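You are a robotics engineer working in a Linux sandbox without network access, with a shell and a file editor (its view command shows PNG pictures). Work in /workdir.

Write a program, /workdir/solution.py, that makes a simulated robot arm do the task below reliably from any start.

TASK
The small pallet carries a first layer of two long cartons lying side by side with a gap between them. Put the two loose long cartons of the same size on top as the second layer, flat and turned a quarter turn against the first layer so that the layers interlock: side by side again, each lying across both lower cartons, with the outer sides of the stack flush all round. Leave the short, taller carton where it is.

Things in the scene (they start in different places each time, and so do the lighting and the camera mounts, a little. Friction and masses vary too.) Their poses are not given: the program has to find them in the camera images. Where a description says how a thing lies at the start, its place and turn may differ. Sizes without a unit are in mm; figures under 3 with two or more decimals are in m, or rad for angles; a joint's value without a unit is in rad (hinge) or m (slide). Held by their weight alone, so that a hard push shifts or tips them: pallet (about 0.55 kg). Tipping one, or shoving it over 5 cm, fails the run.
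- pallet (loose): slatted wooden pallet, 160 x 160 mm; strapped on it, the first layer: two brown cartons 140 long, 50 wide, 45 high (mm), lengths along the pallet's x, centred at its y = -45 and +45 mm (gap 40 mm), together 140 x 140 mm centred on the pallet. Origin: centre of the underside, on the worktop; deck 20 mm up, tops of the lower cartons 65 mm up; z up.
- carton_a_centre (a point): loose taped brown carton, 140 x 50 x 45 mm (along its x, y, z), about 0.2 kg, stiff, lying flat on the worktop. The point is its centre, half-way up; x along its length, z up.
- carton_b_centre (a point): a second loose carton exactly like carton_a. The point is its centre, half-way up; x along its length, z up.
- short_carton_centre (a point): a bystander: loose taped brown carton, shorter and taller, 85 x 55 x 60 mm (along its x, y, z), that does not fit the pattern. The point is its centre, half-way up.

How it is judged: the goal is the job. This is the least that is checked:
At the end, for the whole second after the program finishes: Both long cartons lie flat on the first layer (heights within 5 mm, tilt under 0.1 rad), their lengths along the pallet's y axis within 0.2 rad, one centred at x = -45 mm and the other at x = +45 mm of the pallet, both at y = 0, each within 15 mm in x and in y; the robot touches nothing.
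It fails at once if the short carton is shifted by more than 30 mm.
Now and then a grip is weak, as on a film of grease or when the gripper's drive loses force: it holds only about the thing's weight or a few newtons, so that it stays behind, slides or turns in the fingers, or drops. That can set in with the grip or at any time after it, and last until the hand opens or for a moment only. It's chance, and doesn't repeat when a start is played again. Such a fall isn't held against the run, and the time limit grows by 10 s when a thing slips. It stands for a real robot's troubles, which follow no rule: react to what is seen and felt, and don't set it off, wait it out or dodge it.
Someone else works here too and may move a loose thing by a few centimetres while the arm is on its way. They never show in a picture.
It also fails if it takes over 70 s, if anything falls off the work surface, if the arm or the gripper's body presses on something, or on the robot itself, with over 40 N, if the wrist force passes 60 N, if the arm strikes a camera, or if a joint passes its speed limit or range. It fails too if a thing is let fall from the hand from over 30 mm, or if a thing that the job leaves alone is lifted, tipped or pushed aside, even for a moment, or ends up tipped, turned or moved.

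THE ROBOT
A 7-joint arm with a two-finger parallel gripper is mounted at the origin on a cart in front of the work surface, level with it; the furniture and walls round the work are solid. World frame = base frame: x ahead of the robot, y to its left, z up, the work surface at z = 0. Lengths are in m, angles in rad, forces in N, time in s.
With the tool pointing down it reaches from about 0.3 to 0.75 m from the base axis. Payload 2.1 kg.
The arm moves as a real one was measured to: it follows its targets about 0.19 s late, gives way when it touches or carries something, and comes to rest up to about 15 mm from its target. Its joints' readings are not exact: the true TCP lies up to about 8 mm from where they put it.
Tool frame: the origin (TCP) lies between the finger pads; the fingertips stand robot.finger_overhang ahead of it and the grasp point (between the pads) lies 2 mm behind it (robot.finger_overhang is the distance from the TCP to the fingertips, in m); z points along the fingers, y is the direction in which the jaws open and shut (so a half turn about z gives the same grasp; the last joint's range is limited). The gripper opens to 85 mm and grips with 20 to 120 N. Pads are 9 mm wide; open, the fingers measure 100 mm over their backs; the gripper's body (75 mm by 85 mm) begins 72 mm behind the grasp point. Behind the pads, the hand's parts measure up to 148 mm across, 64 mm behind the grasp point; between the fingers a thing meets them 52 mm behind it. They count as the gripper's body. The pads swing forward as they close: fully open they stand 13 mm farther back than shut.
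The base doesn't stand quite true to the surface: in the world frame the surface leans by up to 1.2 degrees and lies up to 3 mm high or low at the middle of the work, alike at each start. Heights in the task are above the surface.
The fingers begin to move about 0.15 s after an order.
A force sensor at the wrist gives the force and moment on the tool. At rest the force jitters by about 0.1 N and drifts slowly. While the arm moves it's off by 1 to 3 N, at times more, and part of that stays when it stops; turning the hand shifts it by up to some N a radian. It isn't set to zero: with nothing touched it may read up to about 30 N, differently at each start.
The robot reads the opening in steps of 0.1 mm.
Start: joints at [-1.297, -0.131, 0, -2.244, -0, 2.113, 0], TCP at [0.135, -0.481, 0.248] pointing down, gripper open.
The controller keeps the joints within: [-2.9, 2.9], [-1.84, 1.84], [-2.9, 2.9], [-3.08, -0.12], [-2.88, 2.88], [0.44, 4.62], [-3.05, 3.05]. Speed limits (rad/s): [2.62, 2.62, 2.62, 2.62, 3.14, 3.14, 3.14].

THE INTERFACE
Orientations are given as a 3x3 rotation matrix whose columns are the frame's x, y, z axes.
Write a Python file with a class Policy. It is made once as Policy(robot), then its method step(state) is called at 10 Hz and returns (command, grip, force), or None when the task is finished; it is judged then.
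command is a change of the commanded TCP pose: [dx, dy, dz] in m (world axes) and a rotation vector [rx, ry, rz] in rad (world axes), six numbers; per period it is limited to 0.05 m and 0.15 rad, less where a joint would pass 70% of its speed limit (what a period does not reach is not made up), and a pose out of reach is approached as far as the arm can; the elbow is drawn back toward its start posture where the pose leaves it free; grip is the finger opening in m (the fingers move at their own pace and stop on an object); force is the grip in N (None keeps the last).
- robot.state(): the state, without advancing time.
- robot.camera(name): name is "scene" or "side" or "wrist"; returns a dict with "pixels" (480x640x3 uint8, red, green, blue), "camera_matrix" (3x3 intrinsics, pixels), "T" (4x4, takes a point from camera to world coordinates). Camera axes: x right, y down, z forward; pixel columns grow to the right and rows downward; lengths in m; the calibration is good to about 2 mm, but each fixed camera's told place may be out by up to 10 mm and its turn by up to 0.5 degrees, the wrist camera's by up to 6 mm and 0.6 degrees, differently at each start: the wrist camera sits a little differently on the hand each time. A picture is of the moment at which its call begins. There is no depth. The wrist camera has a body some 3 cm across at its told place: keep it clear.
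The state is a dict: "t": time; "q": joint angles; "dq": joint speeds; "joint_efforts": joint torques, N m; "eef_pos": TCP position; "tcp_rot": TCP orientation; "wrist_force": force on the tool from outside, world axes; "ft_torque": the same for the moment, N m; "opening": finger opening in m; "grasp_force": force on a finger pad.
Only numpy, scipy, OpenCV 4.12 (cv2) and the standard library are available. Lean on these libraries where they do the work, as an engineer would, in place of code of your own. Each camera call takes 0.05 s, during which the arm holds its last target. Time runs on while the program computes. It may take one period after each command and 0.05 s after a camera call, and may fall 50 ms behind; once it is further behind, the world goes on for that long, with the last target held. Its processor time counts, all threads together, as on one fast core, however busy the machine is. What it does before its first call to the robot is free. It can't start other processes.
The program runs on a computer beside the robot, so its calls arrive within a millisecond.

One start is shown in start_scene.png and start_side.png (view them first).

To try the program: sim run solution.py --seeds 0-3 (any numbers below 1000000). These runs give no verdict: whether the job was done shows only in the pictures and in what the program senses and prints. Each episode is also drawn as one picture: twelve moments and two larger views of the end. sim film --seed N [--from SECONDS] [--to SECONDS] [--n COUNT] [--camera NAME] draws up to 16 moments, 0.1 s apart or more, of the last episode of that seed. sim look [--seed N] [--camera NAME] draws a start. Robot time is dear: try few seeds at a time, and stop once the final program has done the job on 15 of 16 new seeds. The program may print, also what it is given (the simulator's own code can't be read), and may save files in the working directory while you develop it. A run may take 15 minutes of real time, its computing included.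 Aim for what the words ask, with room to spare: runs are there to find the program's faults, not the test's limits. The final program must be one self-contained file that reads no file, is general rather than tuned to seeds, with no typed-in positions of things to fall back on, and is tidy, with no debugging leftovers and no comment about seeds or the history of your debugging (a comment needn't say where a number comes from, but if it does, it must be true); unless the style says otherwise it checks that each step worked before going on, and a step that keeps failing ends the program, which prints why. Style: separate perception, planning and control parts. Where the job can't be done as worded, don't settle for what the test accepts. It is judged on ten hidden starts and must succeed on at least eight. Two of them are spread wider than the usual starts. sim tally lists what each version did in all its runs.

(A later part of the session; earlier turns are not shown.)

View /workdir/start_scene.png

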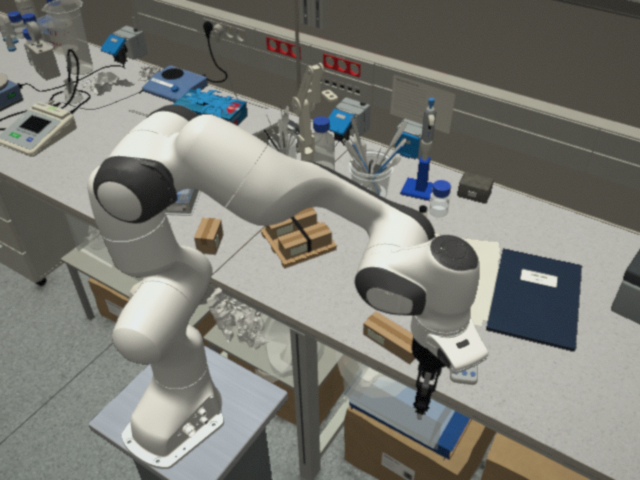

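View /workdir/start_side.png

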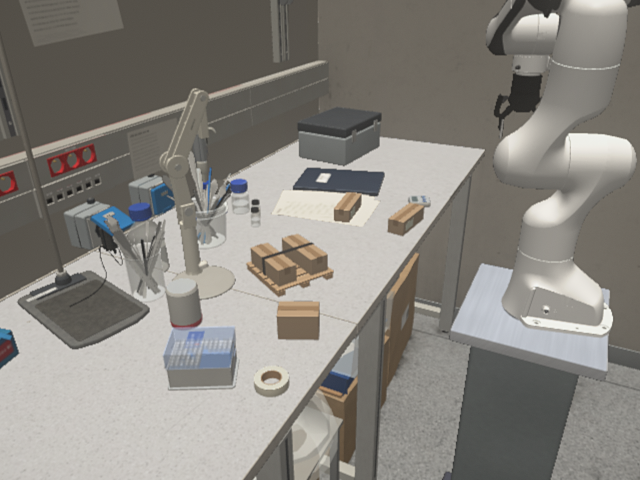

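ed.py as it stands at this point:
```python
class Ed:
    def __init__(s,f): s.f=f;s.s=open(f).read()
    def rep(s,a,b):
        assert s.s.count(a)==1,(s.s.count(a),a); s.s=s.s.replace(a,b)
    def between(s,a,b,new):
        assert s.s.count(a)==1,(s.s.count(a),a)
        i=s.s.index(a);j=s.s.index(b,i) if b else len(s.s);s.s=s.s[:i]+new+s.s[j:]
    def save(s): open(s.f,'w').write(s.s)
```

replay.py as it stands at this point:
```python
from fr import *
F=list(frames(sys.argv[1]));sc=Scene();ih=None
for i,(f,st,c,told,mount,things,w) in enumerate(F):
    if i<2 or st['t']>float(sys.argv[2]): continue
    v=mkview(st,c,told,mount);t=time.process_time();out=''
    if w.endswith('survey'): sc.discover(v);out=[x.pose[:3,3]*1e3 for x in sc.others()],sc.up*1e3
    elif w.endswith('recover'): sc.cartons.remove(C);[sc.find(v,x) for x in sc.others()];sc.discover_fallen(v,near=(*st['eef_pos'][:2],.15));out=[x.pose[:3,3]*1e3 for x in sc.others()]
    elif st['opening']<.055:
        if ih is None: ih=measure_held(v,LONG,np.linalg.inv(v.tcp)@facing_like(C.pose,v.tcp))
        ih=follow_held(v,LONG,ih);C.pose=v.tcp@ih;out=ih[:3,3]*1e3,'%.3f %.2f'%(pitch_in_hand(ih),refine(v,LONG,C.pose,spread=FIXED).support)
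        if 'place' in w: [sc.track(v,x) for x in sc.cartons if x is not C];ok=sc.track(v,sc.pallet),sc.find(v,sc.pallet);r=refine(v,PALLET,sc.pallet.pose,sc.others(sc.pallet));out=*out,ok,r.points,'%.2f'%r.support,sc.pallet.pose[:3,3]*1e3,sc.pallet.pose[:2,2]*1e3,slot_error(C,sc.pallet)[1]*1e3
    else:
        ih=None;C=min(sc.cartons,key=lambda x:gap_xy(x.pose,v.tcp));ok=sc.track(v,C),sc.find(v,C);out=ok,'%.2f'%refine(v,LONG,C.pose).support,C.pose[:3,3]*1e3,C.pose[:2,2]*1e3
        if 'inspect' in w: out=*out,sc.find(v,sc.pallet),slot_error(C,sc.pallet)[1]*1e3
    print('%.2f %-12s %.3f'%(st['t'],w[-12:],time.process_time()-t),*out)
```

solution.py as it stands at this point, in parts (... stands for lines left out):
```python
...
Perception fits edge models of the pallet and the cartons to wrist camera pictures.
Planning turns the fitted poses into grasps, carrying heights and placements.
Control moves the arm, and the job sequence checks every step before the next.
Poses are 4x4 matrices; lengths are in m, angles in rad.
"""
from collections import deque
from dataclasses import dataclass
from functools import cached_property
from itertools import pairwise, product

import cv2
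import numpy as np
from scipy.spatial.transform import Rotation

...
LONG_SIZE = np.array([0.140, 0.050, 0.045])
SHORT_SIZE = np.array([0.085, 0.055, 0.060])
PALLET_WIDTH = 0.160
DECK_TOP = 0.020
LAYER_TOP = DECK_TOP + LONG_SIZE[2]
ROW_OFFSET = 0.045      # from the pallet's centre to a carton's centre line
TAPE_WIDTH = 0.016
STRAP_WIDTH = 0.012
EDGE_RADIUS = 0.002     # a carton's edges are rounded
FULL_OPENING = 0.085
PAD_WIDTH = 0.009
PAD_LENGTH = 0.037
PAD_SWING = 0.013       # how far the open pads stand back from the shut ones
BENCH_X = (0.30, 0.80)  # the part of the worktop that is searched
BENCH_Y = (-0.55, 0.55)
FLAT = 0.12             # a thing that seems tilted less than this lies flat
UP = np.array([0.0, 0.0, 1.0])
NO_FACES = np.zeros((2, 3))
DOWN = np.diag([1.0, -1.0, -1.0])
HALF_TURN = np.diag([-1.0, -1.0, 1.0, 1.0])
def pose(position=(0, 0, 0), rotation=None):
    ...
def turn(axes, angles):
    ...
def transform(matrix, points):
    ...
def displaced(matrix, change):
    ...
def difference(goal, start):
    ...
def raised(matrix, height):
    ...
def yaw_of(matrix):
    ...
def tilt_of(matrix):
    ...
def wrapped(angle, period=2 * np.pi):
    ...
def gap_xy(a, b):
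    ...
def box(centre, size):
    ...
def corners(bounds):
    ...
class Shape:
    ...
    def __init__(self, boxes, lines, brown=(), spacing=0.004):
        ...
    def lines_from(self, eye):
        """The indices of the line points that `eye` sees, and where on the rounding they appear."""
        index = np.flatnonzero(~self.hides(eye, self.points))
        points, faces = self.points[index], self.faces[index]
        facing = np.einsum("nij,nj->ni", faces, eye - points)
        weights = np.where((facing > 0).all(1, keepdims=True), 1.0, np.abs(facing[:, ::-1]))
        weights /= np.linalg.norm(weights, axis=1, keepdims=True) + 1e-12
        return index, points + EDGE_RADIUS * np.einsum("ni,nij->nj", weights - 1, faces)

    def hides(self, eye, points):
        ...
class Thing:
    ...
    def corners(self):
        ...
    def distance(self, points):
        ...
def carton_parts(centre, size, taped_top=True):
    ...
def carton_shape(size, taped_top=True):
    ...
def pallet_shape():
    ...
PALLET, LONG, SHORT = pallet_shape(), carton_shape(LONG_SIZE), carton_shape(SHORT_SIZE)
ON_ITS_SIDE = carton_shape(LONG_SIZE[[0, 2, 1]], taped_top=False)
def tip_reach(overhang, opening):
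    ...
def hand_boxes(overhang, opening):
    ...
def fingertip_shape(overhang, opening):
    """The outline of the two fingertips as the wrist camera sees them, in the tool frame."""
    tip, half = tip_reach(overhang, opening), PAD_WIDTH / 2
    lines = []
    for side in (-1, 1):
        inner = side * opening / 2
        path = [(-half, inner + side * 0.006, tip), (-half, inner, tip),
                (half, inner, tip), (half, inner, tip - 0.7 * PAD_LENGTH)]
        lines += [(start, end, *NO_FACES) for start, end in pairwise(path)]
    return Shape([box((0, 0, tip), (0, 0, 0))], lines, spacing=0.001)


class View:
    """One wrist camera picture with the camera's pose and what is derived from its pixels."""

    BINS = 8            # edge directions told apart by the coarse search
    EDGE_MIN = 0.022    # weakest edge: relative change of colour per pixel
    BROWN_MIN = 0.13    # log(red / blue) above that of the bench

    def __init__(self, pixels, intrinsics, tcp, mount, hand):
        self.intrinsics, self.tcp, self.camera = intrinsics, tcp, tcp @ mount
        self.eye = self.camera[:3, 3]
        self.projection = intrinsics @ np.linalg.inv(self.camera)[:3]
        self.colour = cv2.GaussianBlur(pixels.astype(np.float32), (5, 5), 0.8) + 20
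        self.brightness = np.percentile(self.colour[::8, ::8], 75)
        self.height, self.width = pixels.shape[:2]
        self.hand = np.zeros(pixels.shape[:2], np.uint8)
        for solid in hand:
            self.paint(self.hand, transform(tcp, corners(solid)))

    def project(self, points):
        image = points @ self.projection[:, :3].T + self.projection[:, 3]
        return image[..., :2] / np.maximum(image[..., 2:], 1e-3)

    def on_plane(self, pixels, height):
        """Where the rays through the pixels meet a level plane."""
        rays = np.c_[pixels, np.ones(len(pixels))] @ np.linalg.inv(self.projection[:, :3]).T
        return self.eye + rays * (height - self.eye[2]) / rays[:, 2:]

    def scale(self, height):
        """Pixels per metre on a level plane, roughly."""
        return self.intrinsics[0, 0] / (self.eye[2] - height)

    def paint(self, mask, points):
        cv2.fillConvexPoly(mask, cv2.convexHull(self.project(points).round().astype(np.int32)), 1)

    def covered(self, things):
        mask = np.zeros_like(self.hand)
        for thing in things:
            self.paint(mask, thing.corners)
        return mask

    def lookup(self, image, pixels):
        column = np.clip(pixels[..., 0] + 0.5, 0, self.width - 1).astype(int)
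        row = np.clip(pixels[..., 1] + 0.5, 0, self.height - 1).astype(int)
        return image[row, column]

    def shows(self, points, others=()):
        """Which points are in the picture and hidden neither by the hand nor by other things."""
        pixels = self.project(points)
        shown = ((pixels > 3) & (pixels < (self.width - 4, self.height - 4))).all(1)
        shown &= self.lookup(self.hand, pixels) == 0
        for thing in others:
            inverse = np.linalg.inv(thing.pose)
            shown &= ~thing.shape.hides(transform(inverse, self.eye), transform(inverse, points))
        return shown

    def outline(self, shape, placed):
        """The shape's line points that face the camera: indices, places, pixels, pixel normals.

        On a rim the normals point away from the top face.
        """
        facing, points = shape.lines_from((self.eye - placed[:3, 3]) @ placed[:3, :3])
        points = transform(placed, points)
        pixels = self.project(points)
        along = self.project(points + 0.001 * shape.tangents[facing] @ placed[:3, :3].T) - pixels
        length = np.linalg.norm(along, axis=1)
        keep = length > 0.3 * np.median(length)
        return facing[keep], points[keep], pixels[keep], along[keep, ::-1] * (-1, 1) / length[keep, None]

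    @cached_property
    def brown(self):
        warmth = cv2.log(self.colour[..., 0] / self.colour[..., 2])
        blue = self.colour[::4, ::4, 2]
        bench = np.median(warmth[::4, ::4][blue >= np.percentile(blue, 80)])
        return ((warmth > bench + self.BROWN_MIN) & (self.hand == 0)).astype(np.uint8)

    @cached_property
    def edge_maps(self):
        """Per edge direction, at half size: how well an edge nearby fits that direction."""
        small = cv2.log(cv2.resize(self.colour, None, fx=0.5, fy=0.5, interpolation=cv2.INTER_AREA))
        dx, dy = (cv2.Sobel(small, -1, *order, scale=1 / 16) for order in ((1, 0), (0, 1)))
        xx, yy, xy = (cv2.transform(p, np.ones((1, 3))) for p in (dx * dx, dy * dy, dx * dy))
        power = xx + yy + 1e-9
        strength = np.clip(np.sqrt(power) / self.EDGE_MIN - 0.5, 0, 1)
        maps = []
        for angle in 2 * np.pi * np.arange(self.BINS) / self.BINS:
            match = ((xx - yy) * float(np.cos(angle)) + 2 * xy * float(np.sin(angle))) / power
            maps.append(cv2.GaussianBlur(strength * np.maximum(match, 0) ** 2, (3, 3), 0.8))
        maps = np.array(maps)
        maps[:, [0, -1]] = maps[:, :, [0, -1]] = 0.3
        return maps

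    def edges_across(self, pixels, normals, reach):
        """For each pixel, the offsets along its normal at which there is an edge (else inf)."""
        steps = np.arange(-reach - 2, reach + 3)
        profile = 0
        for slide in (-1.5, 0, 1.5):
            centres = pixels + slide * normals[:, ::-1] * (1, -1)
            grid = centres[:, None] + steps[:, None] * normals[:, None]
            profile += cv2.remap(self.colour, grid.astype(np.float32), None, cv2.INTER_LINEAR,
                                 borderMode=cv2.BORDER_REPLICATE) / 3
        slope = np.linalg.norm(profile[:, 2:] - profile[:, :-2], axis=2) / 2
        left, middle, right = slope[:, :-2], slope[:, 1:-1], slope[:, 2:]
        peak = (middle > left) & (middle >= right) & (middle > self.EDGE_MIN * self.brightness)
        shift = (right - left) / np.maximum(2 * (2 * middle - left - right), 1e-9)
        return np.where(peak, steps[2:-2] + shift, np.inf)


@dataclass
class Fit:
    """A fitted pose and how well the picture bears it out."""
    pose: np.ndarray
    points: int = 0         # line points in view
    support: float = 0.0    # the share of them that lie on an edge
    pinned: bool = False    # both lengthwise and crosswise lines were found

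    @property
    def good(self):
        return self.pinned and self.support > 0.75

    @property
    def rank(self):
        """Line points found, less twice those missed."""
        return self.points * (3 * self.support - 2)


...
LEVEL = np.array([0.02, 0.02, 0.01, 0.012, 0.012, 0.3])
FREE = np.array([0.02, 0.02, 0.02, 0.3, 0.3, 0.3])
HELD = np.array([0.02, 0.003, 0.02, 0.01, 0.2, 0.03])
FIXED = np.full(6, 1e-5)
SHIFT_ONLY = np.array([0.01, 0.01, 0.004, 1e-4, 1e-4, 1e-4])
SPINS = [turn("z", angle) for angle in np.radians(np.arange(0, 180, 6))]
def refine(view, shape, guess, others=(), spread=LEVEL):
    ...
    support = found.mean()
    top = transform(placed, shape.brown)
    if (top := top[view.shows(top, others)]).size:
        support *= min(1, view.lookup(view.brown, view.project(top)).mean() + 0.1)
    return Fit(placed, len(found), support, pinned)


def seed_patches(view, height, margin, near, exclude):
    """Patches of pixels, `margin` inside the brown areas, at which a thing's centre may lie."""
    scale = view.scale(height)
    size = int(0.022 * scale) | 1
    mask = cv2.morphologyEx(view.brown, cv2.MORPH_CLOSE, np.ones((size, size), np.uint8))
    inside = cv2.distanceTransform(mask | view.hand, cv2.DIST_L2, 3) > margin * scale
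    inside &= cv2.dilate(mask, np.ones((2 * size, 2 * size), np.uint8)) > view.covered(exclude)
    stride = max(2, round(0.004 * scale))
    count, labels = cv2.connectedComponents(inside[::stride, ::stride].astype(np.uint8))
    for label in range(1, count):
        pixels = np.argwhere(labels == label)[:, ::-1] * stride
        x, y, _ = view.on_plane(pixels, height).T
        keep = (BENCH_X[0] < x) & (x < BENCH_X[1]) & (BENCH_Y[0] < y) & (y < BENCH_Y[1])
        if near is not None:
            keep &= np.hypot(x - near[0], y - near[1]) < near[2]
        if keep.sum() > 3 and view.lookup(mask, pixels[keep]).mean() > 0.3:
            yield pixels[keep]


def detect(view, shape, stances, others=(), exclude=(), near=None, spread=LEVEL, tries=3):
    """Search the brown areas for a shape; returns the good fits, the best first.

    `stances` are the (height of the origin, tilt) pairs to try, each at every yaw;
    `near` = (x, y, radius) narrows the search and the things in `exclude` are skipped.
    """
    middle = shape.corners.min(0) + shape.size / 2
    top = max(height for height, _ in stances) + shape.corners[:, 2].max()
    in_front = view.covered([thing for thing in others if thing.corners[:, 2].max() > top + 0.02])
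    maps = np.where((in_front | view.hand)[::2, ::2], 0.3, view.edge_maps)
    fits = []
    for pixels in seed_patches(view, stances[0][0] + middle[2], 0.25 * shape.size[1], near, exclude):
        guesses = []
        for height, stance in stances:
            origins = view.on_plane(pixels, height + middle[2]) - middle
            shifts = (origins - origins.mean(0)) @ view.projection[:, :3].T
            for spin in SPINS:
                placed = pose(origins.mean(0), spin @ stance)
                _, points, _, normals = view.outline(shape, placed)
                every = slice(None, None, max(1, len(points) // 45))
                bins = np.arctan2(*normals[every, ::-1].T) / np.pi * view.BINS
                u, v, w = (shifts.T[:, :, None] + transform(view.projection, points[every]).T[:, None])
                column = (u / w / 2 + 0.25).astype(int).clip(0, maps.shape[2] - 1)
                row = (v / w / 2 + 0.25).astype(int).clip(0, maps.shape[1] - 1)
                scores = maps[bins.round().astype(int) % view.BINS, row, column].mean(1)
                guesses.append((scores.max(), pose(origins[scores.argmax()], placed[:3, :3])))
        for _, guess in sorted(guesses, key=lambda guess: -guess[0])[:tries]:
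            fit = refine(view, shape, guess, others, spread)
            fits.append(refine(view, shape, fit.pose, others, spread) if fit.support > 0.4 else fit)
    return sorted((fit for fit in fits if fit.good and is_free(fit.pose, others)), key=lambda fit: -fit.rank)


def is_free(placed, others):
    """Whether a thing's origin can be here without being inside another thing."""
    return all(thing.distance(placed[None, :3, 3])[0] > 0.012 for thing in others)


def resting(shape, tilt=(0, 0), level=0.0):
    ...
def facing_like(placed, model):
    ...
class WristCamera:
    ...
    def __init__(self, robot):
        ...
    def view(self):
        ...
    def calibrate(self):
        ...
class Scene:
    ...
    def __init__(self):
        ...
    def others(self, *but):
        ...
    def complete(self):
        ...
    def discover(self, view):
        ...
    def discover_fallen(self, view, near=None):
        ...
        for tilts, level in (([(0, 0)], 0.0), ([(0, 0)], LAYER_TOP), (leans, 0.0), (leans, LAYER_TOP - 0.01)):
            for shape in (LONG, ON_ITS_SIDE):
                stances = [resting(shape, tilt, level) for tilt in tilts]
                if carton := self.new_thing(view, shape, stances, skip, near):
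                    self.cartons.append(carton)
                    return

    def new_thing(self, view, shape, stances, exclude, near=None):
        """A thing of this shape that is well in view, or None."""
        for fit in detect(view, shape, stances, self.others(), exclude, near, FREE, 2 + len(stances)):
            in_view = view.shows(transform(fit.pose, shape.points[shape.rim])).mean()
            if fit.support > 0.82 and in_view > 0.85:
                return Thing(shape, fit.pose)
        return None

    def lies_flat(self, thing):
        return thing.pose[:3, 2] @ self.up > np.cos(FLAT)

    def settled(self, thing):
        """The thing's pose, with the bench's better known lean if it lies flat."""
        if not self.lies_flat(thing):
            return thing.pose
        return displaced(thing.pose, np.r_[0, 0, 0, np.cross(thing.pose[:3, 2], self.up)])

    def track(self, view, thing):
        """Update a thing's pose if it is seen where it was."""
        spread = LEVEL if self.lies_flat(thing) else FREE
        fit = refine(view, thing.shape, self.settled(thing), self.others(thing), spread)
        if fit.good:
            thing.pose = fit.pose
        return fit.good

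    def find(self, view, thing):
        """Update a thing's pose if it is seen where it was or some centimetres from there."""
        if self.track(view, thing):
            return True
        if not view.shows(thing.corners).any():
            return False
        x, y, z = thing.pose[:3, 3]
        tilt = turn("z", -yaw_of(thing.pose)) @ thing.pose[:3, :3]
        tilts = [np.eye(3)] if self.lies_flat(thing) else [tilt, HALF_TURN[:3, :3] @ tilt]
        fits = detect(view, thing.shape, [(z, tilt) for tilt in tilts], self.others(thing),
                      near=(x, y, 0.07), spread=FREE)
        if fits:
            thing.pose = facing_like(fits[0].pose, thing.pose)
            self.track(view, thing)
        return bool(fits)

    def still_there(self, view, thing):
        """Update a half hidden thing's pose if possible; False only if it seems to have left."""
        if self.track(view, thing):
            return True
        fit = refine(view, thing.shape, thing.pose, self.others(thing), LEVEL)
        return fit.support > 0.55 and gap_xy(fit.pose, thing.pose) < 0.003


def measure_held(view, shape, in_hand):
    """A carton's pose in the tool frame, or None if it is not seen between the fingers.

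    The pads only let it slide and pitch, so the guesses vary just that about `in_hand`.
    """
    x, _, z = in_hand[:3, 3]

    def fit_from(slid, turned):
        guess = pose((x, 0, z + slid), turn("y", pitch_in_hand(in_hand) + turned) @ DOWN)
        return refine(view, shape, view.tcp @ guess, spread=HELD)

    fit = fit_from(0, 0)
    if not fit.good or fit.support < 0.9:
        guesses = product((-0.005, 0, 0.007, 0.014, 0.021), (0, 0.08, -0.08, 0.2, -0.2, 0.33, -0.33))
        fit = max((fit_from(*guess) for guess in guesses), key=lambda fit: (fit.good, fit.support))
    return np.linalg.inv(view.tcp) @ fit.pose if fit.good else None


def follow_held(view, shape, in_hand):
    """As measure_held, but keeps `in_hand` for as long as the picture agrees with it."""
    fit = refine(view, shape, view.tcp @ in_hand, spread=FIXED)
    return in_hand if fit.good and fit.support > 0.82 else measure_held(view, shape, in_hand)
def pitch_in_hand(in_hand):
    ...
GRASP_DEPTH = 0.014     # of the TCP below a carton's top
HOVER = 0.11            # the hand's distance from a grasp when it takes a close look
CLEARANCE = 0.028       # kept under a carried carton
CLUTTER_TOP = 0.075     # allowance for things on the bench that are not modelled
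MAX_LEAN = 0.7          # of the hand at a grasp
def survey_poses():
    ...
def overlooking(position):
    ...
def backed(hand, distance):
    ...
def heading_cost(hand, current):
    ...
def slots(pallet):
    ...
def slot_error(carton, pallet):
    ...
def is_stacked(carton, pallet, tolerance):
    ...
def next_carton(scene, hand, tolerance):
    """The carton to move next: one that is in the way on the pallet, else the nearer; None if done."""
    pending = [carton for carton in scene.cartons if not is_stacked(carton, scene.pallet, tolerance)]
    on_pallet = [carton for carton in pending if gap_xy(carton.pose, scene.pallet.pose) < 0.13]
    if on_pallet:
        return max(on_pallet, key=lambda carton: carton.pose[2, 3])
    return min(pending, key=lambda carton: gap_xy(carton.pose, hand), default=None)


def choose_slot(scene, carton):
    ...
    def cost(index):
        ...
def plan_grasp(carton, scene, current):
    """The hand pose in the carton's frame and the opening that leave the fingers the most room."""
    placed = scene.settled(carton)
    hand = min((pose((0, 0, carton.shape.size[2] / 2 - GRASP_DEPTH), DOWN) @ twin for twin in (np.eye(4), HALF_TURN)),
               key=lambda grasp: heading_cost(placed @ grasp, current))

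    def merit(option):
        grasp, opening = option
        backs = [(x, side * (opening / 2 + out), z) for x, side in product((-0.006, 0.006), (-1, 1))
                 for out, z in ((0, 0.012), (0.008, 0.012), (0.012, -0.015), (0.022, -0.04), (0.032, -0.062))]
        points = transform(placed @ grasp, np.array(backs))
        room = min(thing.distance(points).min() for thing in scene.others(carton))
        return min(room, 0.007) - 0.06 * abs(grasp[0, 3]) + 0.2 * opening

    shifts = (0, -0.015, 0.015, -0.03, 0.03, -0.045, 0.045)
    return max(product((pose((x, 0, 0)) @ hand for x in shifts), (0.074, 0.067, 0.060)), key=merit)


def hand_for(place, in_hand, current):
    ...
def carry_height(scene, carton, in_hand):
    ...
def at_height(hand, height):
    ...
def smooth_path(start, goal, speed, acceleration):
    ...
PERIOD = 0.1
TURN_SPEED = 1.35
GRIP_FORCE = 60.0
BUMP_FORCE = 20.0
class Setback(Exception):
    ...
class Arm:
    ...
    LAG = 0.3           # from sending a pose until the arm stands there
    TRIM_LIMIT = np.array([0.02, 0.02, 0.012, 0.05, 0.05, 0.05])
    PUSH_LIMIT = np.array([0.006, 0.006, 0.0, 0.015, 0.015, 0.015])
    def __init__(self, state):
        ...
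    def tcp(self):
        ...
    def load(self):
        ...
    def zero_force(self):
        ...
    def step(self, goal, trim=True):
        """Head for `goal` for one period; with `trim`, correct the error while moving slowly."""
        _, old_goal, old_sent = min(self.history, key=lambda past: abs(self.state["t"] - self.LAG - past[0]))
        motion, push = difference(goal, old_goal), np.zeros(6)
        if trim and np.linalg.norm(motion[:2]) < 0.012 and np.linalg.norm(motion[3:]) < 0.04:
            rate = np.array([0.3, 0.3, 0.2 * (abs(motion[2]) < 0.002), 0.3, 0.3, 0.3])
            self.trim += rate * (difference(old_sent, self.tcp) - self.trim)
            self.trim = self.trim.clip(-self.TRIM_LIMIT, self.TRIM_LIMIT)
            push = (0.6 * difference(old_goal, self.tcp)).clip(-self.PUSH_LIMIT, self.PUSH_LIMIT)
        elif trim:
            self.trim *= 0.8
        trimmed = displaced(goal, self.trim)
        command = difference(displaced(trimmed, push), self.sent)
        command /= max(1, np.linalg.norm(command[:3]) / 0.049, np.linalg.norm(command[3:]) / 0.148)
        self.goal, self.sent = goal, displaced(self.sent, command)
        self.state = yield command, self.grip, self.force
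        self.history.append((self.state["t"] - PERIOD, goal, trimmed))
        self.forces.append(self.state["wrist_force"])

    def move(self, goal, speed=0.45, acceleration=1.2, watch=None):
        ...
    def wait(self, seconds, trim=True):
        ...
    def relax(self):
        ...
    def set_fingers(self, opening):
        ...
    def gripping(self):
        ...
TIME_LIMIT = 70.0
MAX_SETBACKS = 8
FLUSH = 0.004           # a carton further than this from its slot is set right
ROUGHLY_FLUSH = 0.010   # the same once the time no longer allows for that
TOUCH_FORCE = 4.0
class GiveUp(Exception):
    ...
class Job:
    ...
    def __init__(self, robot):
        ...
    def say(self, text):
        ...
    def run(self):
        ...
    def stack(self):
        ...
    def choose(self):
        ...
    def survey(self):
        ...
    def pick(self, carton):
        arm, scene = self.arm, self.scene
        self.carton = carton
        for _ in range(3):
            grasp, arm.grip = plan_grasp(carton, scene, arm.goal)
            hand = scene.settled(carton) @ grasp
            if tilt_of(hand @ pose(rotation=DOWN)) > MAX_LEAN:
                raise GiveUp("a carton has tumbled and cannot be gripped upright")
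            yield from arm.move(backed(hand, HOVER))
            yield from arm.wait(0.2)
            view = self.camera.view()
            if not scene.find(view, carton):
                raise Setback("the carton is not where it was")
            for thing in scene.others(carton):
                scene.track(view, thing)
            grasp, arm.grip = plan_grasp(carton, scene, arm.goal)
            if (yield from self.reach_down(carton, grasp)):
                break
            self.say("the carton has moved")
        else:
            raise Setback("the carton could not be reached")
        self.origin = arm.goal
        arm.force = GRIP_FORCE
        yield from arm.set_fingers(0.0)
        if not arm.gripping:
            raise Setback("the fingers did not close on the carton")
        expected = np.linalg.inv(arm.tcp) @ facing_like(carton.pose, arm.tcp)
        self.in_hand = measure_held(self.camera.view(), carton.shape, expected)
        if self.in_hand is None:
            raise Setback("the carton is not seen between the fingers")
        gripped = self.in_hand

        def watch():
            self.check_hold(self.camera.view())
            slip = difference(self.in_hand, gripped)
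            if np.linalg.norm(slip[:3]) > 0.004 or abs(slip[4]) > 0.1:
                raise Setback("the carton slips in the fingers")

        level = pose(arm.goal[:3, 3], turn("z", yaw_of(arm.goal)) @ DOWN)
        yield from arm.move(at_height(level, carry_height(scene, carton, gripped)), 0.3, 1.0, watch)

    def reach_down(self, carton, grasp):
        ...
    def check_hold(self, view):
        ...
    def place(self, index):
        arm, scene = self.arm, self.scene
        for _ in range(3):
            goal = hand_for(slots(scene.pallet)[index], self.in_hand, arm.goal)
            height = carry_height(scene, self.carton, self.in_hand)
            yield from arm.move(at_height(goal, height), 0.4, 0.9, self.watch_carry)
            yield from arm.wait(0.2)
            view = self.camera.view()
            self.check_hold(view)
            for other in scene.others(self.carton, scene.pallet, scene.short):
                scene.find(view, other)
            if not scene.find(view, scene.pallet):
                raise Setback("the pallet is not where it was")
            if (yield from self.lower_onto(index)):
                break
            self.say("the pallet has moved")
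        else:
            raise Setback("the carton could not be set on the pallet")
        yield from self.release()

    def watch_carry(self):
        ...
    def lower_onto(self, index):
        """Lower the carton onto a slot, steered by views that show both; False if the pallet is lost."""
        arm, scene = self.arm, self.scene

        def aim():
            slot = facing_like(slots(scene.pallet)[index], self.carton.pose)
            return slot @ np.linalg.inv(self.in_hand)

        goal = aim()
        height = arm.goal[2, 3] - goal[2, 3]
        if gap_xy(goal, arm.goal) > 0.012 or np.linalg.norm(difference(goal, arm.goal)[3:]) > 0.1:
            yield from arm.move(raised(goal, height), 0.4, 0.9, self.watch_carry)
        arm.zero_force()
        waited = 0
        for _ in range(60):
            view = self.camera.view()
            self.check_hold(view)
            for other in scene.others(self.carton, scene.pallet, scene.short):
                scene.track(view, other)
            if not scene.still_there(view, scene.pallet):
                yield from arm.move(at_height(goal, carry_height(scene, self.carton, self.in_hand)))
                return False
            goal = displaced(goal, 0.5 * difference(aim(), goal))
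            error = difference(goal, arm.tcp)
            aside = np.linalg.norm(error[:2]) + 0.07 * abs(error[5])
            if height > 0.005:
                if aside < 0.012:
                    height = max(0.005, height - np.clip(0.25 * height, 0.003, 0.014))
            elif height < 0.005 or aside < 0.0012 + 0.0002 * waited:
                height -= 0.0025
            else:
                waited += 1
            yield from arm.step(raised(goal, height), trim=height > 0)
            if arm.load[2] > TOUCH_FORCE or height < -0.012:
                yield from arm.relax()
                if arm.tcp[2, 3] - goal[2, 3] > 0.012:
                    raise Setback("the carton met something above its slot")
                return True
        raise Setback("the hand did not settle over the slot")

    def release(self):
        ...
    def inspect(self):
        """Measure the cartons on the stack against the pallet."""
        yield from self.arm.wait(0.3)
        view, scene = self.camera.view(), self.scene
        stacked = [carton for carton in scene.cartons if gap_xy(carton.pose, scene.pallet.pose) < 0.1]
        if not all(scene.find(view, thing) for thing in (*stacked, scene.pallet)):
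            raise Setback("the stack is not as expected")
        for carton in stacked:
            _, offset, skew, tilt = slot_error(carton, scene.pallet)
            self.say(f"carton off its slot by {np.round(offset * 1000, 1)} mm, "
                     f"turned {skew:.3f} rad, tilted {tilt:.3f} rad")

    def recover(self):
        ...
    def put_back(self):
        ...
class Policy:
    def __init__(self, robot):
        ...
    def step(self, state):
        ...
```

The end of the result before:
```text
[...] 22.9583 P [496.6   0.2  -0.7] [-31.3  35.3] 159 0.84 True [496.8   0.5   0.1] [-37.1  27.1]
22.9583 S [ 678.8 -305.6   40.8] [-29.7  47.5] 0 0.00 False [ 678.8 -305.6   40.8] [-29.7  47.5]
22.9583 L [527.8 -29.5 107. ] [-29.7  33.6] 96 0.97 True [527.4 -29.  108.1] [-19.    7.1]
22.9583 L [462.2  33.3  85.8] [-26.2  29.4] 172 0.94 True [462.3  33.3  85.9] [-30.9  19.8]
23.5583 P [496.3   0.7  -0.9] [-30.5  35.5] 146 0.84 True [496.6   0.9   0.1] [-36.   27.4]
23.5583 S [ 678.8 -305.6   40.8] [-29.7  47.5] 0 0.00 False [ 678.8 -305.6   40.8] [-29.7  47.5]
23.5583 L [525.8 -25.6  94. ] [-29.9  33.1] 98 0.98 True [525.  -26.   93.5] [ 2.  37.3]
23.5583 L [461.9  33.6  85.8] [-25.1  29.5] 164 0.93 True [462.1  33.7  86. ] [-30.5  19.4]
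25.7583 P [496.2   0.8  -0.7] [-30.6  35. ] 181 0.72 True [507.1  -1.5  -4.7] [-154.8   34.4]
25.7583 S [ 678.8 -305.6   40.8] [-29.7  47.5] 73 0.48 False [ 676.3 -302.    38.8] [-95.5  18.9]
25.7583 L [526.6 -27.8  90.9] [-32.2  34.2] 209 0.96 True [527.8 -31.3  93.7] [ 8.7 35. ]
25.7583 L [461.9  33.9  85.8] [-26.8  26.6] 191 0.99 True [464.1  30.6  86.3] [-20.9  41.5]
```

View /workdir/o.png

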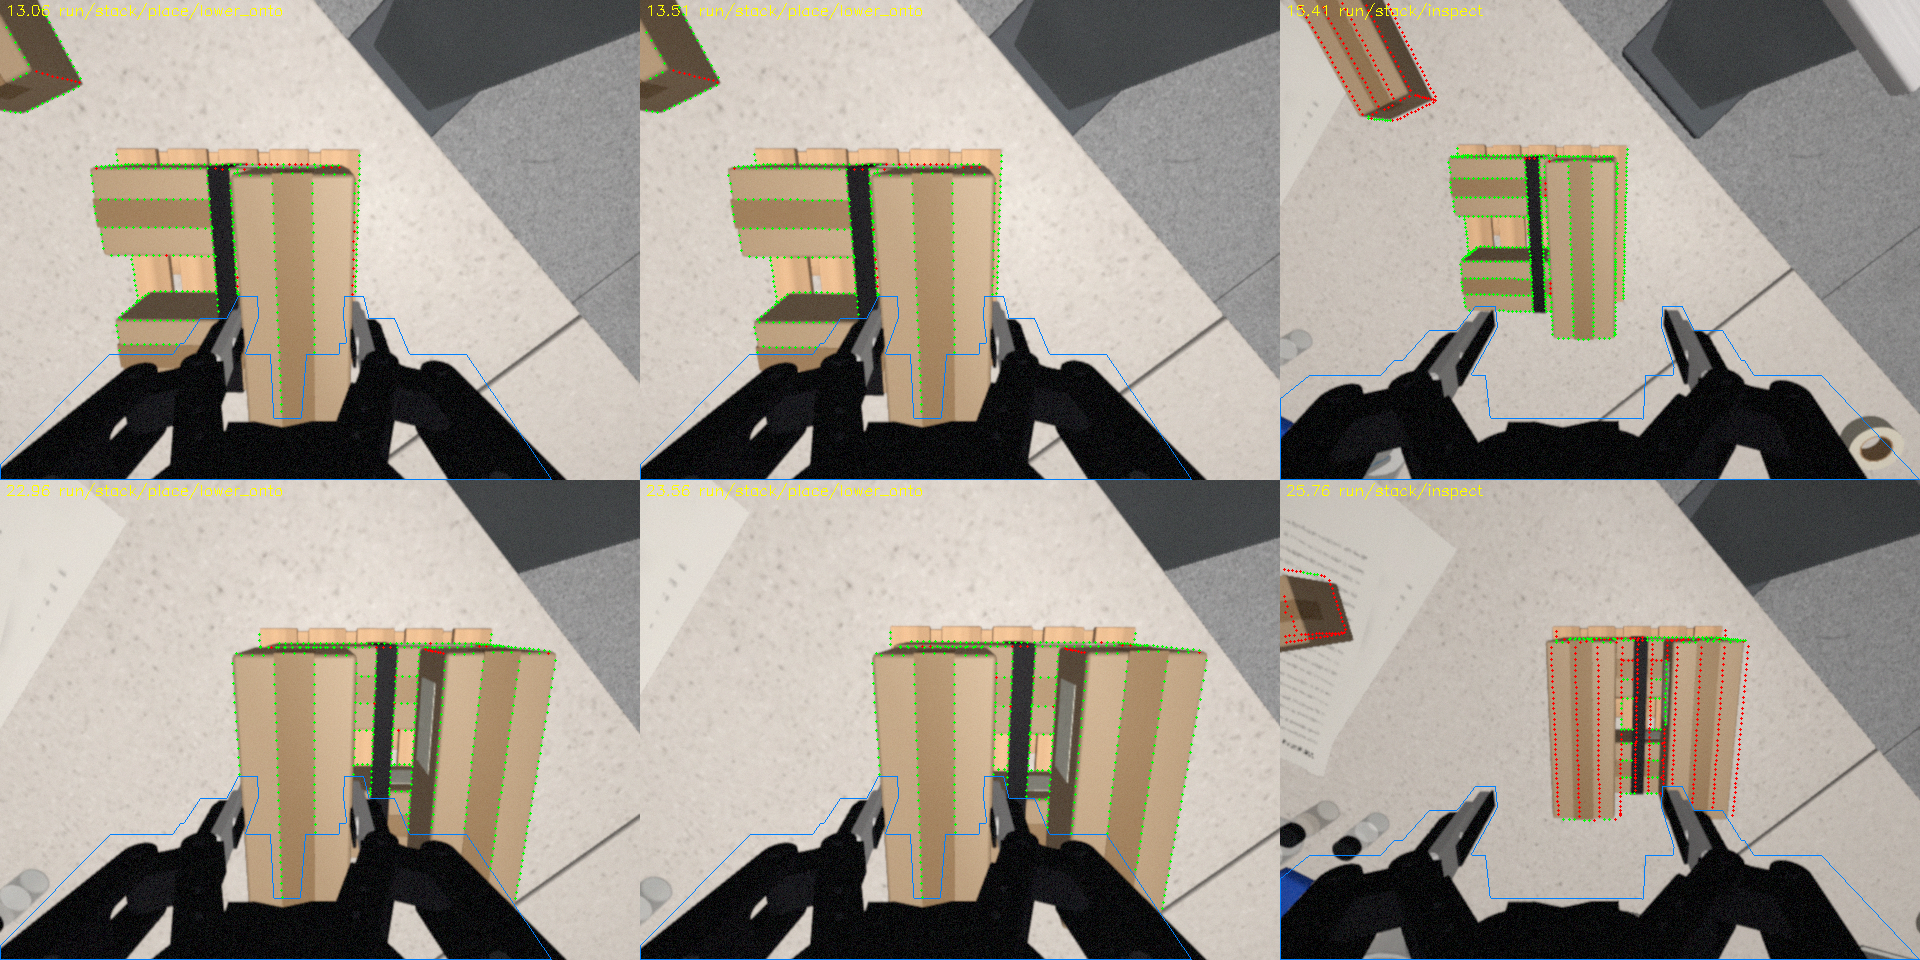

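```bash
cd /workdir; python3 - <<'E'
from ed import *
e=Ed('solution.py');rep,between=e.rep,e.between
between("        index = np.flatnonzero(~self.hides(eye","        weights /= ",'''        sight = eye - self.points
        facing = np.einsum("nij,nj->ni", self.faces, sight) / np.linalg.norm(sight, axis=1)[:, None]
        # An edge between two shaded sides, or under a side seen edge-on, does not stand out.
        distinct = self.rim | ~self.faces.any((1, 2)) | ((facing.max(1) > 0.07) & (facing.min(1) < 0))
        index = np.flatnonzero(distinct & ~self.hides(eye, self.points))
        points, faces, facing = self.points[index], self.faces[index], facing[index]
        weights = np.where((facing > 0).all(1, keepdims=True), 1.0, np.abs(facing[:, ::-1]))
''')
rep("def detect(view, shape, stances, others=(), exclude=(), near=None, spread=LEVEL, tries=3):","def detect(view, shape, stances, others, fit_from, exclude=(), near=None):")
rep('''    `stances` are the (height of the origin, tilt) pairs to try, each at every yaw;
    `near` = (x, y, radius) narrows the search and the things in `exclude` are skipped.
''','''    `stances` are the (height of the origin, tilt) pairs to try, each at every yaw, and
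    `fit_from` refines a guess. The things in `exclude` are skipped; `near` = (x, y, radius)
    narrows the search.
''')
between("        for _, guess in sorted(guesses","def is_free",'''        guesses.sort(key=lambda guess: -guess[0])
        fits += [fit_from(guess) for _, guess in guesses[:2 + len(stances)]]
    return sorted((fit for fit in fits if fit.convincing and is_free(fit.pose, others)), key=lambda fit: -fit.rank)


''')
rep('''    @property
    def rank(self):''','''    @property
    def convincing(self):
        return self.pinned and self.support > 0.83

    @property
    def rank(self):''')
rep("def seed_patches",'''def polish(view, shape, guess, others, spread):
    """Refine, and once more if the first round came close but did not settle."""
    fit = refine(view, shape, guess, others, spread)
    if 0.4 < fit.support < 0.93:
        fit = max(fit, refine(view, shape, fit.pose, others, spread), key=lambda fit: fit.support)
    return fit


def seed_patches''')
between("    def new_thing(","def measure_held",'''    def new_thing(self, view, shape, stances, exclude, near=None):
        """A thing of this shape that is well in view, or None."""
        others = self.others()
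        for fit in detect(view, shape, stances, others, partial(polish, view, shape, others=others, spread=FREE),
                          exclude, near):
            if view.shows(transform(fit.pose, shape.points[shape.rim])).mean() > 0.85:
                return Thing(shape, fit.pose)
        return None

    def lies_flat(self, placed):
        return placed[:3, 2] @ self.up > np.cos(FLAT)

    def settled(self, placed):
        """The pose, with the bench's better known lean if it is that of a thing lying flat."""
        if not self.lies_flat(placed):
            return placed
        return displaced(placed, np.r_[0, 0, 0, np.cross(placed[:3, 2], self.up)])

    def fit(self, view, thing, guess):
        spread = LEVEL if self.lies_flat(guess) else FREE
        return polish(view, thing.shape, self.settled(guess), self.others(thing), spread)

    def track(self, view, thing):
        """Update a thing's pose if it is seen where it was."""
        fit = self.fit(view, thing, thing.pose)
        if fit.good:
            thing.pose = fit.pose
        return fit.good

    def find(self, view, thing):
        """Update a thing's pose if it is seen where it was or some centimetres from there."""
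        fits = [self.fit(view, thing, thing.pose)]
        if not (fits[0].convincing and fits[0].support > 0.9) and view.shows(thing.corners).any():
            x, y, z = thing.pose[:3, 3]
            tilt = turn("z", -yaw_of(thing.pose)) @ thing.pose[:3, :3]
            tilts = [np.eye(3)] if self.lies_flat(thing.pose) else [tilt, HALF_TURN[:3, :3] @ tilt]
            fits += detect(view, thing.shape, [(z, tilt) for tilt in tilts], self.others(thing),
                           partial(self.fit, view, thing), near=(x, y, 0.07))
        best = max(fits, key=lambda fit: (fit.good, fit.rank))
        if best.good:
            thing.pose = facing_like(best.pose, thing.pose)
        return best.good

    def on_pallet(self, *but):
        return [carton for carton in self.cartons if carton not in but
                and gap_xy(carton.pose, self.pallet.pose) < 0.13]

    def update_stack(self, view, locate, held=None):
        """Update the pallet and the cartons on it by `locate` (track or find); whether all are seen.

        Those cartons hide much of the pallet, but how they have moved tells where it is likely to be.
        """
        guesses, all_seen = [self.pallet.pose], True
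        for carton in self.on_pallet(held):
            before = carton.pose
            all_seen &= locate(view, carton)
            guesses.append(carton.pose @ np.linalg.inv(before) @ self.pallet.pose)
        best = max((self.fit(view, self.pallet, guess) for guess in guesses), key=lambda fit: fit.rank)
        if best.good:
            self.pallet.pose = best.pose
        elif best.support < 0.55 or gap_xy(best.pose, self.pallet.pose) > 0.004:
            return locate(view, self.pallet) and all_seen
        return all_seen


''')
rep("from functools import cached_property","from functools import cached_property, partial")
e.s=e.s.replace("scene.settled(carton)","scene.settled(carton.pose)")
rep("""            for other in scene.others(self.carton, scene.pallet, scene.short):
                scene.track(view, other)
            if not scene.still_there(view, scene.pallet):
""","""            if not scene.update_stack(view, scene.track, self.carton):
""")
rep("""            for other in scene.others(self.carton, scene.pallet, scene.short):
                scene.find(view, other)
            if not scene.find(view, scene.pallet):
""","""            if not scene.update_stack(view, scene.find, self.carton):
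""")
rep("""        stacked = [carton for carton in scene.cartons if gap_xy(carton.pose, scene.pallet.pose) < 0.1]
        if not all(scene.find(view, thing) for thing in (*stacked, scene.pallet)):
""","""        if not scene.update_stack(view, scene.find):
""")
rep("for carton in stacked:","for carton in scene.on_pallet():")
rep("if gap_xy(carton.pose, scene.pallet.pose) < 0.13]\n    if on_pallet","if carton in scene.on_pallet()]\n    if on_pallet")
rep("""            for thing in scene.others(carton):
                scene.track(view, thing)
""","""            if scene.short:
                scene.find(view, scene.short)
""")
rep("push = (0.6 * diff","push = (0.25 * diff")
rep("rate = np.array([0.3, 0.3, 0.2 * (abs(motion[2]) < 0.002), 0.3, 0.3, 0.3])","rate = np.array([0.35, 0.35, 0.2 * (abs(motion[2]) < 0.002), 0.35, 0.35, 0.35])")
rep("""backed(hand, HOVER))
            yield from arm.wait(0.2)""","""backed(hand, HOVER))
            yield from arm.wait(0.4)""")
rep("""self.watch_carry)
            yield from arm.wait(0.2)
            view""","""self.watch_carry)
            yield from arm.wait(0.3)
            view""")
e.save()
e=Ed('replay.py')
e.rep("[sc.track(v,x) for x in sc.cartons if x is not C];ok=sc.track(v,sc.pallet),sc.find(v,sc.pallet);r","ok=sc.update_stack(v,sc.track if 'lower' in w else sc.find,C);r")
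e.rep("sc.find(v,sc.pallet),slot_error(C,sc.pallet)[1]*1e3","sc.update_stack(v,sc.find),[slot_error(C,sc.pallet)[1]*1e3 for C in sc.on_pallet()],refine(v,PALLET,sc.pallet.pose,sc.others(sc.pallet)).support")
e.save()
E
for d in data/run_*; do python3 replay.py $d 60 | grep -v 'reach_down\|stack/pick'; done
```

```text
3.86 stack/survey 0.331 [array([502. ,  -8.1,   3.7]), array([ 679.5, -307.1,   39.4]), array([ 490.5, -244.1,   30.7]), array([543.3, 346.8,  14.6])] [-26.9  35.6 999. ]
12.69 /stack/place 0.034 [-0.8  0.1 10.3] 0.086 0.93 True 149 0.99 [498.1   1.    2.2] [-31.8  23.2] [-9.3  7.7 40.2]
19.73 tack/recover 0.154 [503.4  -4.5   4.1] [ 679.5 -307.1   39.4] [ 490.5 -244.1   30.7] [545.7 348.   18.7]
33.13 /stack/place 0.035 [0.8 0.  7. ] 0.022 0.99 True 179 0.91 [498.2   1.6   2.5] [-33.8  24.9] [-6.9 -3.3 38. ]
33.18 e/lower_onto 0.027 [0.8 0.  7. ] 0.022 0.94 True 191 0.93 [498.2   1.6   2.5] [-31.3  24.6] [-6.9 -2.7 37.9]
33.33 e/lower_onto 0.027 [0.8 0.  7. ] 0.022 0.91 True 203 0.93 [498.2   1.7   2.4] [-31.2  25.4] [-5.4 -2.2 37.8]
33.48 e/lower_onto 0.028 [0.8 0.  7. ] 0.022 0.99 True 186 0.96 [497.8   2.2   2.9] [-32.1  27.6] [-3.  -2.3 31.8]
33.63 e/lower_onto 0.034 [0.8 0.  7. ] 0.022 1.00 True 164 0.94 [498.5   2.9   2. ] [-36.1  20.9] [ 1.5  0.5 24. ]
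33.78 e/lower_onto 0.027 [0.8 0.  7. ] 0.022 0.95 True 179 0.97 [497.9   3.    2.4] [-32.8  25.5] [ 3.   2.7 17.9]
33.93 e/lower_onto 0.027 [0.8 0.  7. ] 0.022 0.96 True 177 0.98 [497.7   3.1   2.3] [-32.1  26.3] [ 3.2  3.5 14.3]
34.08 e/lower_onto 0.028 [0.8 0.  7. ] 0.022 0.98 True 176 0.98 [497.6   3.2   2.3] [-31.9  26.3] [ 3.5  3.8 11.3]
34.23 e/lower_onto 0.027 [0.8 0.  7. ] 0.022 0.98 True 170 0.95 [497.5   3.3   2.5] [-32.9  24.9] [3.8 3.8 8.7]
34.38 e/lower_onto 0.027 [0.8 0.  7. ] 0.022 0.99 True 168 0.96 [497.6   3.3   2.4] [-33.   25.1] [3.2 3.  7.3]
34.53 e/lower_onto 0.028 [0.8 0.  7. ] 0.022 0.98 True 178 0.96 [497.7   3.2   1.9] [-32.9  26.3] [1.5 0.9 7.3]
34.68 e/lower_onto 0.038 [0.8 0.  7. ] 0.022 0.96 True 211 0.88 [497.5   3.2   2.3] [-31.5  24.8] [-0.4 -1.3  6.6]
34.83 e/lower_onto 0.035 [0.8 0.  7. ] 0.022 0.96 True 208 0.91 [497.8   3.3   2.1] [-36.9  21.8] [-1.2 -2.4  5.2]
34.98 e/lower_onto 0.037 [0.8 0.  7. ] 0.022 0.86 True 199 0.89 [497.6   2.9   1.8] [-34.6  26.8] [-2.  -2.8  5.1]
36.73 tack/inspect 0.249 (np.True_, np.True_) 0.86 [470.7  33.9  90.5] [-26.1  36.9] True [array([-3.9, -5. ,  2.1])] 0.9096385542168675
44.62 /stack/place 0.056 [-1.6 -0.1  8.6] -0.010 0.93 True 132 0.86 [497.7  -2.   -0.2] [-29.8  34.9] [-1.9 -2.1 83.5]
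44.67 e/lower_onto 0.054 [-1.6 -0.1  8.6] -0.010 0.99 True 135 0.87 [497.6  -1.9   0.2] [-30.   33.6] [-3.1 -2.2 82.7]
44.82 e/lower_onto 0.056 [-1.6 -0.1  8.6] -0.010 1.00 True 139 0.86 [497.6  -1.9   0.3] [-30.7  33.3] [-6.  -0.8 81.1]
44.97 e/lower_onto 0.057 [-1.6 -0.1  8.6] -0.010 1.00 True 160 0.89 [497.3  -1.5   0.2] [-31.8  32. ] [-9.9 -1.1 74. ]
45.12 e/lower_onto 0.058 [-1.6 -0.1  8.6] -0.010 1.00 True 189 0.86 [497.3  -0.5   0.1] [-32.8  31.4] [-6.8  3.4 59.9]
45.27 e/lower_onto 0.058 [-1.6 -0.1  8.6] -0.010 1.00 True 174 0.85 [497.    0.2  -0.1] [-31.1  32.8] [-2.7  7.6 47.4]
45.42 e/lower_onto 0.057 [-1.6 -0.1  8.6] -0.010 0.92 True 145 0.88 [497.    0.9   0.2] [-34.9  29.2] [ 1.2  9.9 35.8]
45.67 e/lower_onto 0.055 [-1.6 -0.1  8.6] -0.010 0.92 True 113 0.82 [496.6   0.8  -0.1] [-31.5  34.5] [ 7.7 10.9 22.5]
45.90 e/lower_onto 0.060 [-1.6 -0.1  8.6] -0.010 0.95 True 129 0.84 [496.6   1.2  -0.4] [-30.1  32.6] [ 7.1  7.9 23.3]
46.05 e/lower_onto 0.055 [-1.6 -0.1  8.6] -0.010 0.92 True 114 0.81 [496.6   0.7  -0.5] [-29.6  34.1] [ 7.3  6.6 25.2]
46.20 e/lower_onto 0.053 [-1.6 -0.1  8.6] -0.010 0.93 True 99 0.80 [496.   -0.8   0.2] [-32.   33.9] [ 5.6 -1.  25.3]
46.35 e/lower_onto 0.053 [-1.6 -0.1  8.6] -0.010 1.00 True 111 0.75 [496.7  -0.4   0.9] [-31.7  32. ] [ 1.4 -7.7 21.5]
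46.50 e/lower_onto 0.055 [-1.6 -0.1  8.6] -0.010 1.00 True 117 0.84 [496.4  -0.4   0.5] [-29.5  31.7] [-2.5 -9.  16.3]
46.65 e/lower_onto 0.054 [-1.6 -0.1  8.6] -0.010 0.96 True 115 0.67 [496.4  -0.4   0.5] [-29.5  31.7] [-3.9 -7.3 10. ]
46.80 e/lower_onto 0.054 [-1.6 -0.1  8.6] -0.010 1.00 True 118 0.73 [496.4  -0.4   0.5] [-29.5  31.7] [-4.3 -6.2  8. ]
46.95 e/lower_onto 0.055 [-1.6 -0.1  8.6] -0.010 1.00 True 121 0.68 [496.4  -0.4   0.5] [-29.5  31.7] [-6.2 -7.2  7.9]
47.10 e/lower_onto 0.055 [-1.6 -0.1  8.6] -0.010 0.99 True 129 0.83 [496.5  -0.1   0.6] [-34.2  30.5] [-8.1 -7.8  6.2]
47.25 e/lower_onto 0.055 [-1.6 -0.1  8.6] -0.010 0.99 True 129 0.83 [496.3  -0.    0.5] [-33.3  31.2] [-7.7 -7.3  6. ]
47.40 e/lower_onto 0.055 [-1.6 -0.1  8.6] -0.010 1.00 True 123 0.78 [496.4   0.2   0.6] [-33.1  31.3] [-6.1 -5.   5.8]
47.55 e/lower_onto 0.054 [-1.6 -0.1  8.6] -0.010 1.00 True 112 0.73 [496.4   0.2   0.6] [-33.1  31.3] [-3.3 -2.   6.3]
47.70 e/lower_onto 0.052 [-1.6 -0.1  8.6] -0.010 0.98 True 93 0.88 [496.4   0.2   0.6] [-33.1  31.3] [-0.5  0.5  7. ]
47.85 e/lower_onto 0.052 [-1.6 -0.1  8.6] -0.010 1.00 False 92 0.85 [496.4   0.2   0.6] [-33.1  31.3] [0.9 1.1 6.1]
56.70 tack/recover 0.298 [492.3  -8.2  -6. ] [ 669.5 -299.    35.9] [464.3  27.6  79.9] [ 479.4 -238.4   26.8]
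4.03 stack/survey 0.374 [array([501.9,  -8. ,   3.8]), array([ 679.5, -306.9,   39.8]), array([543.3, 346.9,  14.7]), array([ 490.5, -243.8,   31.3])] [-26.1  34.6 999.1]
11.28 /stack/place 0.130 [-2.3  0.3  8.7] 0.011 0.94 True 183 0.94 [498.    1.9   2.1] [-29.9  23.5] [-11.1   0.   31.3]
11.41 e/lower_onto 0.027 [-2.3  0.3  8.7] 0.011 0.98 True 178 0.93 [498.    2.    2.1] [-31.4  26.2] [-11.    0.8  31.6]
11.56 e/lower_onto 0.026 [-2.3  0.3  8.7] 0.011 0.92 True 172 0.99 [498.    2.2   2.4] [-32.   26.3] [-8.5  2.4 31.6]
11.71 e/lower_onto 0.027 [-2.3  0.3  8.7] 0.011 0.98 True 194 0.97 [498.1   2.4   2.4] [-33.2  25.5] [-4.5  1.4 32.5]
11.86 e/lower_onto 0.027 [-2.3  0.3  8.7] 0.011 0.98 True 198 0.97 [498.1   2.5   2.4] [-33.3  25.8] [-1.5  1.5 30.8]
12.01 e/lower_onto 0.026 [-2.3  0.3  8.7] 0.011 0.98 True 172 0.96 [497.8   2.8   2.8] [-32.6  25.2] [ 0.5  2.5 26.5]
12.16 e/lower_onto 0.026 [-2.3  0.3  8.7] 0.011 0.99 True 166 0.95 [497.7   2.9   2.7] [-32.4  26.5] [ 1.5  2.8 21.2]
12.31 e/lower_onto 0.027 [-2.3  0.3  8.7] 0.011 1.00 True 190 0.95 [497.2   3.2   3.1] [-29.9  25.6] [ 0.9  2.  15.4]
12.46 e/lower_onto 0.026 [-2.3  0.3  8.7] 0.011 1.00 True 188 0.96 [497.6   3.1   2.2] [-33.2  27.4] [ 0.3  1.8 12.1]
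12.61 e/lower_onto 0.027 [-2.3  0.3  8.7] 0.011 0.85 True 182 0.96 [497.7   3.2   2.1] [-35.   26.8] [-0.6  2.1  9. ]
12.76 e/lower_onto 0.026 [-2.3  0.3  8.7] 0.011 0.99 True 181 0.97 [497.5   3.2   2.3] [-33.1  27.1] [-1.2  2.   6.7]
12.91 e/lower_onto 0.027 [-2.3  0.3  8.7] 0.011 1.00 True 184 0.97 [497.5   3.3   2.2] [-33.3  26.8] [-1.1  1.5  5.6]
13.06 e/lower_onto 0.027 [-2.3  0.3  8.7] 0.011 0.87 True 201 0.96 [497.6   3.4   2.2] [-34.4  25.5] [-0.6  0.9  5.3]
13.21 e/lower_onto 0.028 [-2.3  0.3  8.7] 0.011 0.85 True 202 0.97 [497.6   3.3   2.2] [-33.2  26.2] [-0.5  0.8  5.3]
13.36 e/lower_onto 0.027 [-2.3  0.3  8.7] 0.011 1.00 True 193 0.95 [497.4   3.4   2.3] [-33.   26.1] [-1.1  0.6  4.4]
13.51 e/lower_onto 0.027 [-2.3  0.3  8.7] 0.011 0.94 True 203 0.96 [497.4   3.4   2.2] [-32.3  26. ] [-1.2  0.8  2.2]
13.66 e/lower_onto 0.027 [-2.3  0.3  8.7] 0.011 0.94 True 204 0.96 [497.3   3.5   2.2] [-33.   25.2] [-1.5  0.3  0.6]
15.41 tack/inspect 0.049 (np.True_, np.True_) 0.97 [465.   32.9  91.3] [-22.6  38.8] True [array([-1.2,  0.2,  2.4])] 0.9569230769230769
21.86 /stack/place 0.035 [-2.  -0.1  8.8] 0.014 1.00 True 88 0.95 [497.8  -1.3  -0.5] [-28.   34.6] [ 3.  -4.7 71.2]
21.91 e/lower_onto 0.037 [-2.  -0.1  8.8] 0.014 1.00 True 89 0.96 [497.8  -1.3  -0.5] [-28.7  33.9] [ 2.2 -4.1 71.2]
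22.06 e/lower_onto 0.052 [-2.  -0.1  8.8] 0.014 0.99 True 124 0.84 [497.6  -1.4  -0.3] [-29.9  33.6] [-3.6 -0.8 71.3]
22.21 e/lower_onto 0.052 [-2.  -0.1  8.8] 0.014 1.00 True 128 0.85 [497.5  -1.3  -0.4] [-30.6  32.7] [-7.1  2.  69.5]
22.36 e/lower_onto 0.051 [-2.  -0.1  8.8] 0.014 1.00 True 120 0.86 [497.3  -0.8  -0.3] [-30.8  31.6] [-5.2  2.  59.5]
22.51 e/lower_onto 0.052 [-2.  -0.1  8.8] 0.014 0.99 True 97 0.90 [497.4  -0.3  -0.4] [-33.9  30.9] [-1.1  1.6 45.3]
22.66 e/lower_onto 0.050 [-2.  -0.1  8.8] 0.014 1.00 True 101 0.80 [497.2   0.1  -0.1] [-35.4  29.5] [ 1.4  0.3 32.5]
22.81 e/lower_onto 0.051 [-2.  -0.1  8.8] 0.014 1.00 True 99 0.80 [497.    0.4  -0.4] [-34.6  29.4] [-0.2 -0.2 23.9]
22.96 e/lower_onto 0.051 [-2.  -0.1  8.8] 0.014 1.00 True 107 0.85 [496.5   0.4  -0.5] [-31.6  31.1] [-3.   0.5 17.8]
23.11 e/lower_onto 0.051 [-2.  -0.1  8.8] 0.014 0.95 True 97 0.90 [496.8   0.8  -0.4] [-36.6  27.3] [-3.7  0.9 13. ]
23.26 e/lower_onto 0.052 [-2.  -0.1  8.8] 0.014 1.00 True 90 0.91 [496.7   0.8  -0.1] [-36.7  27.3] [-1.6  0.5  9.2]
23.41 e/lower_onto 0.054 [-2.  -0.1  8.8] 0.014 1.00 True 100 0.81 [496.7   1.2  -0.6] [-35.3  27.1] [ 0.7 -0.3  7. ]
23.56 e/lower_onto 0.052 [-2.  -0.1  8.8] 0.014 1.00 True 98 0.78 [496.4   1.   -0.8] [-30.7  31.7] [ 1.1 -0.6  5.4]
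23.71 e/lower_onto 0.052 [-2.  -0.1  8.8] 0.014 0.99 True 88 0.88 [496.4   1.   -0.5] [-32.3  30. ] [-0.  -0.2  3.4]
23.86 e/lower_onto 0.051 [-2.  -0.1  8.8] 0.014 1.00 True 88 0.90 [496.5   1.   -0.2] [-36.6  27.3] [-0.6  0.1  1.3]
24.01 e/lower_onto 0.051 [-2.  -0.1  8.8] 0.014 0.99 True 89 0.84 [496.3   1.1  -0.6] [-31.3  31.1] [-0.8  0.3  1.9]
25.76 tack/inspect 0.075 (np.True_, np.True_) 0.97 [528.6 -31.5  92.3] [-24.1  37.1] True [array([-1.3, -0.2,  0.6]), array([-1. ,  0.6,  2.6])] 0.9078947368421053
```

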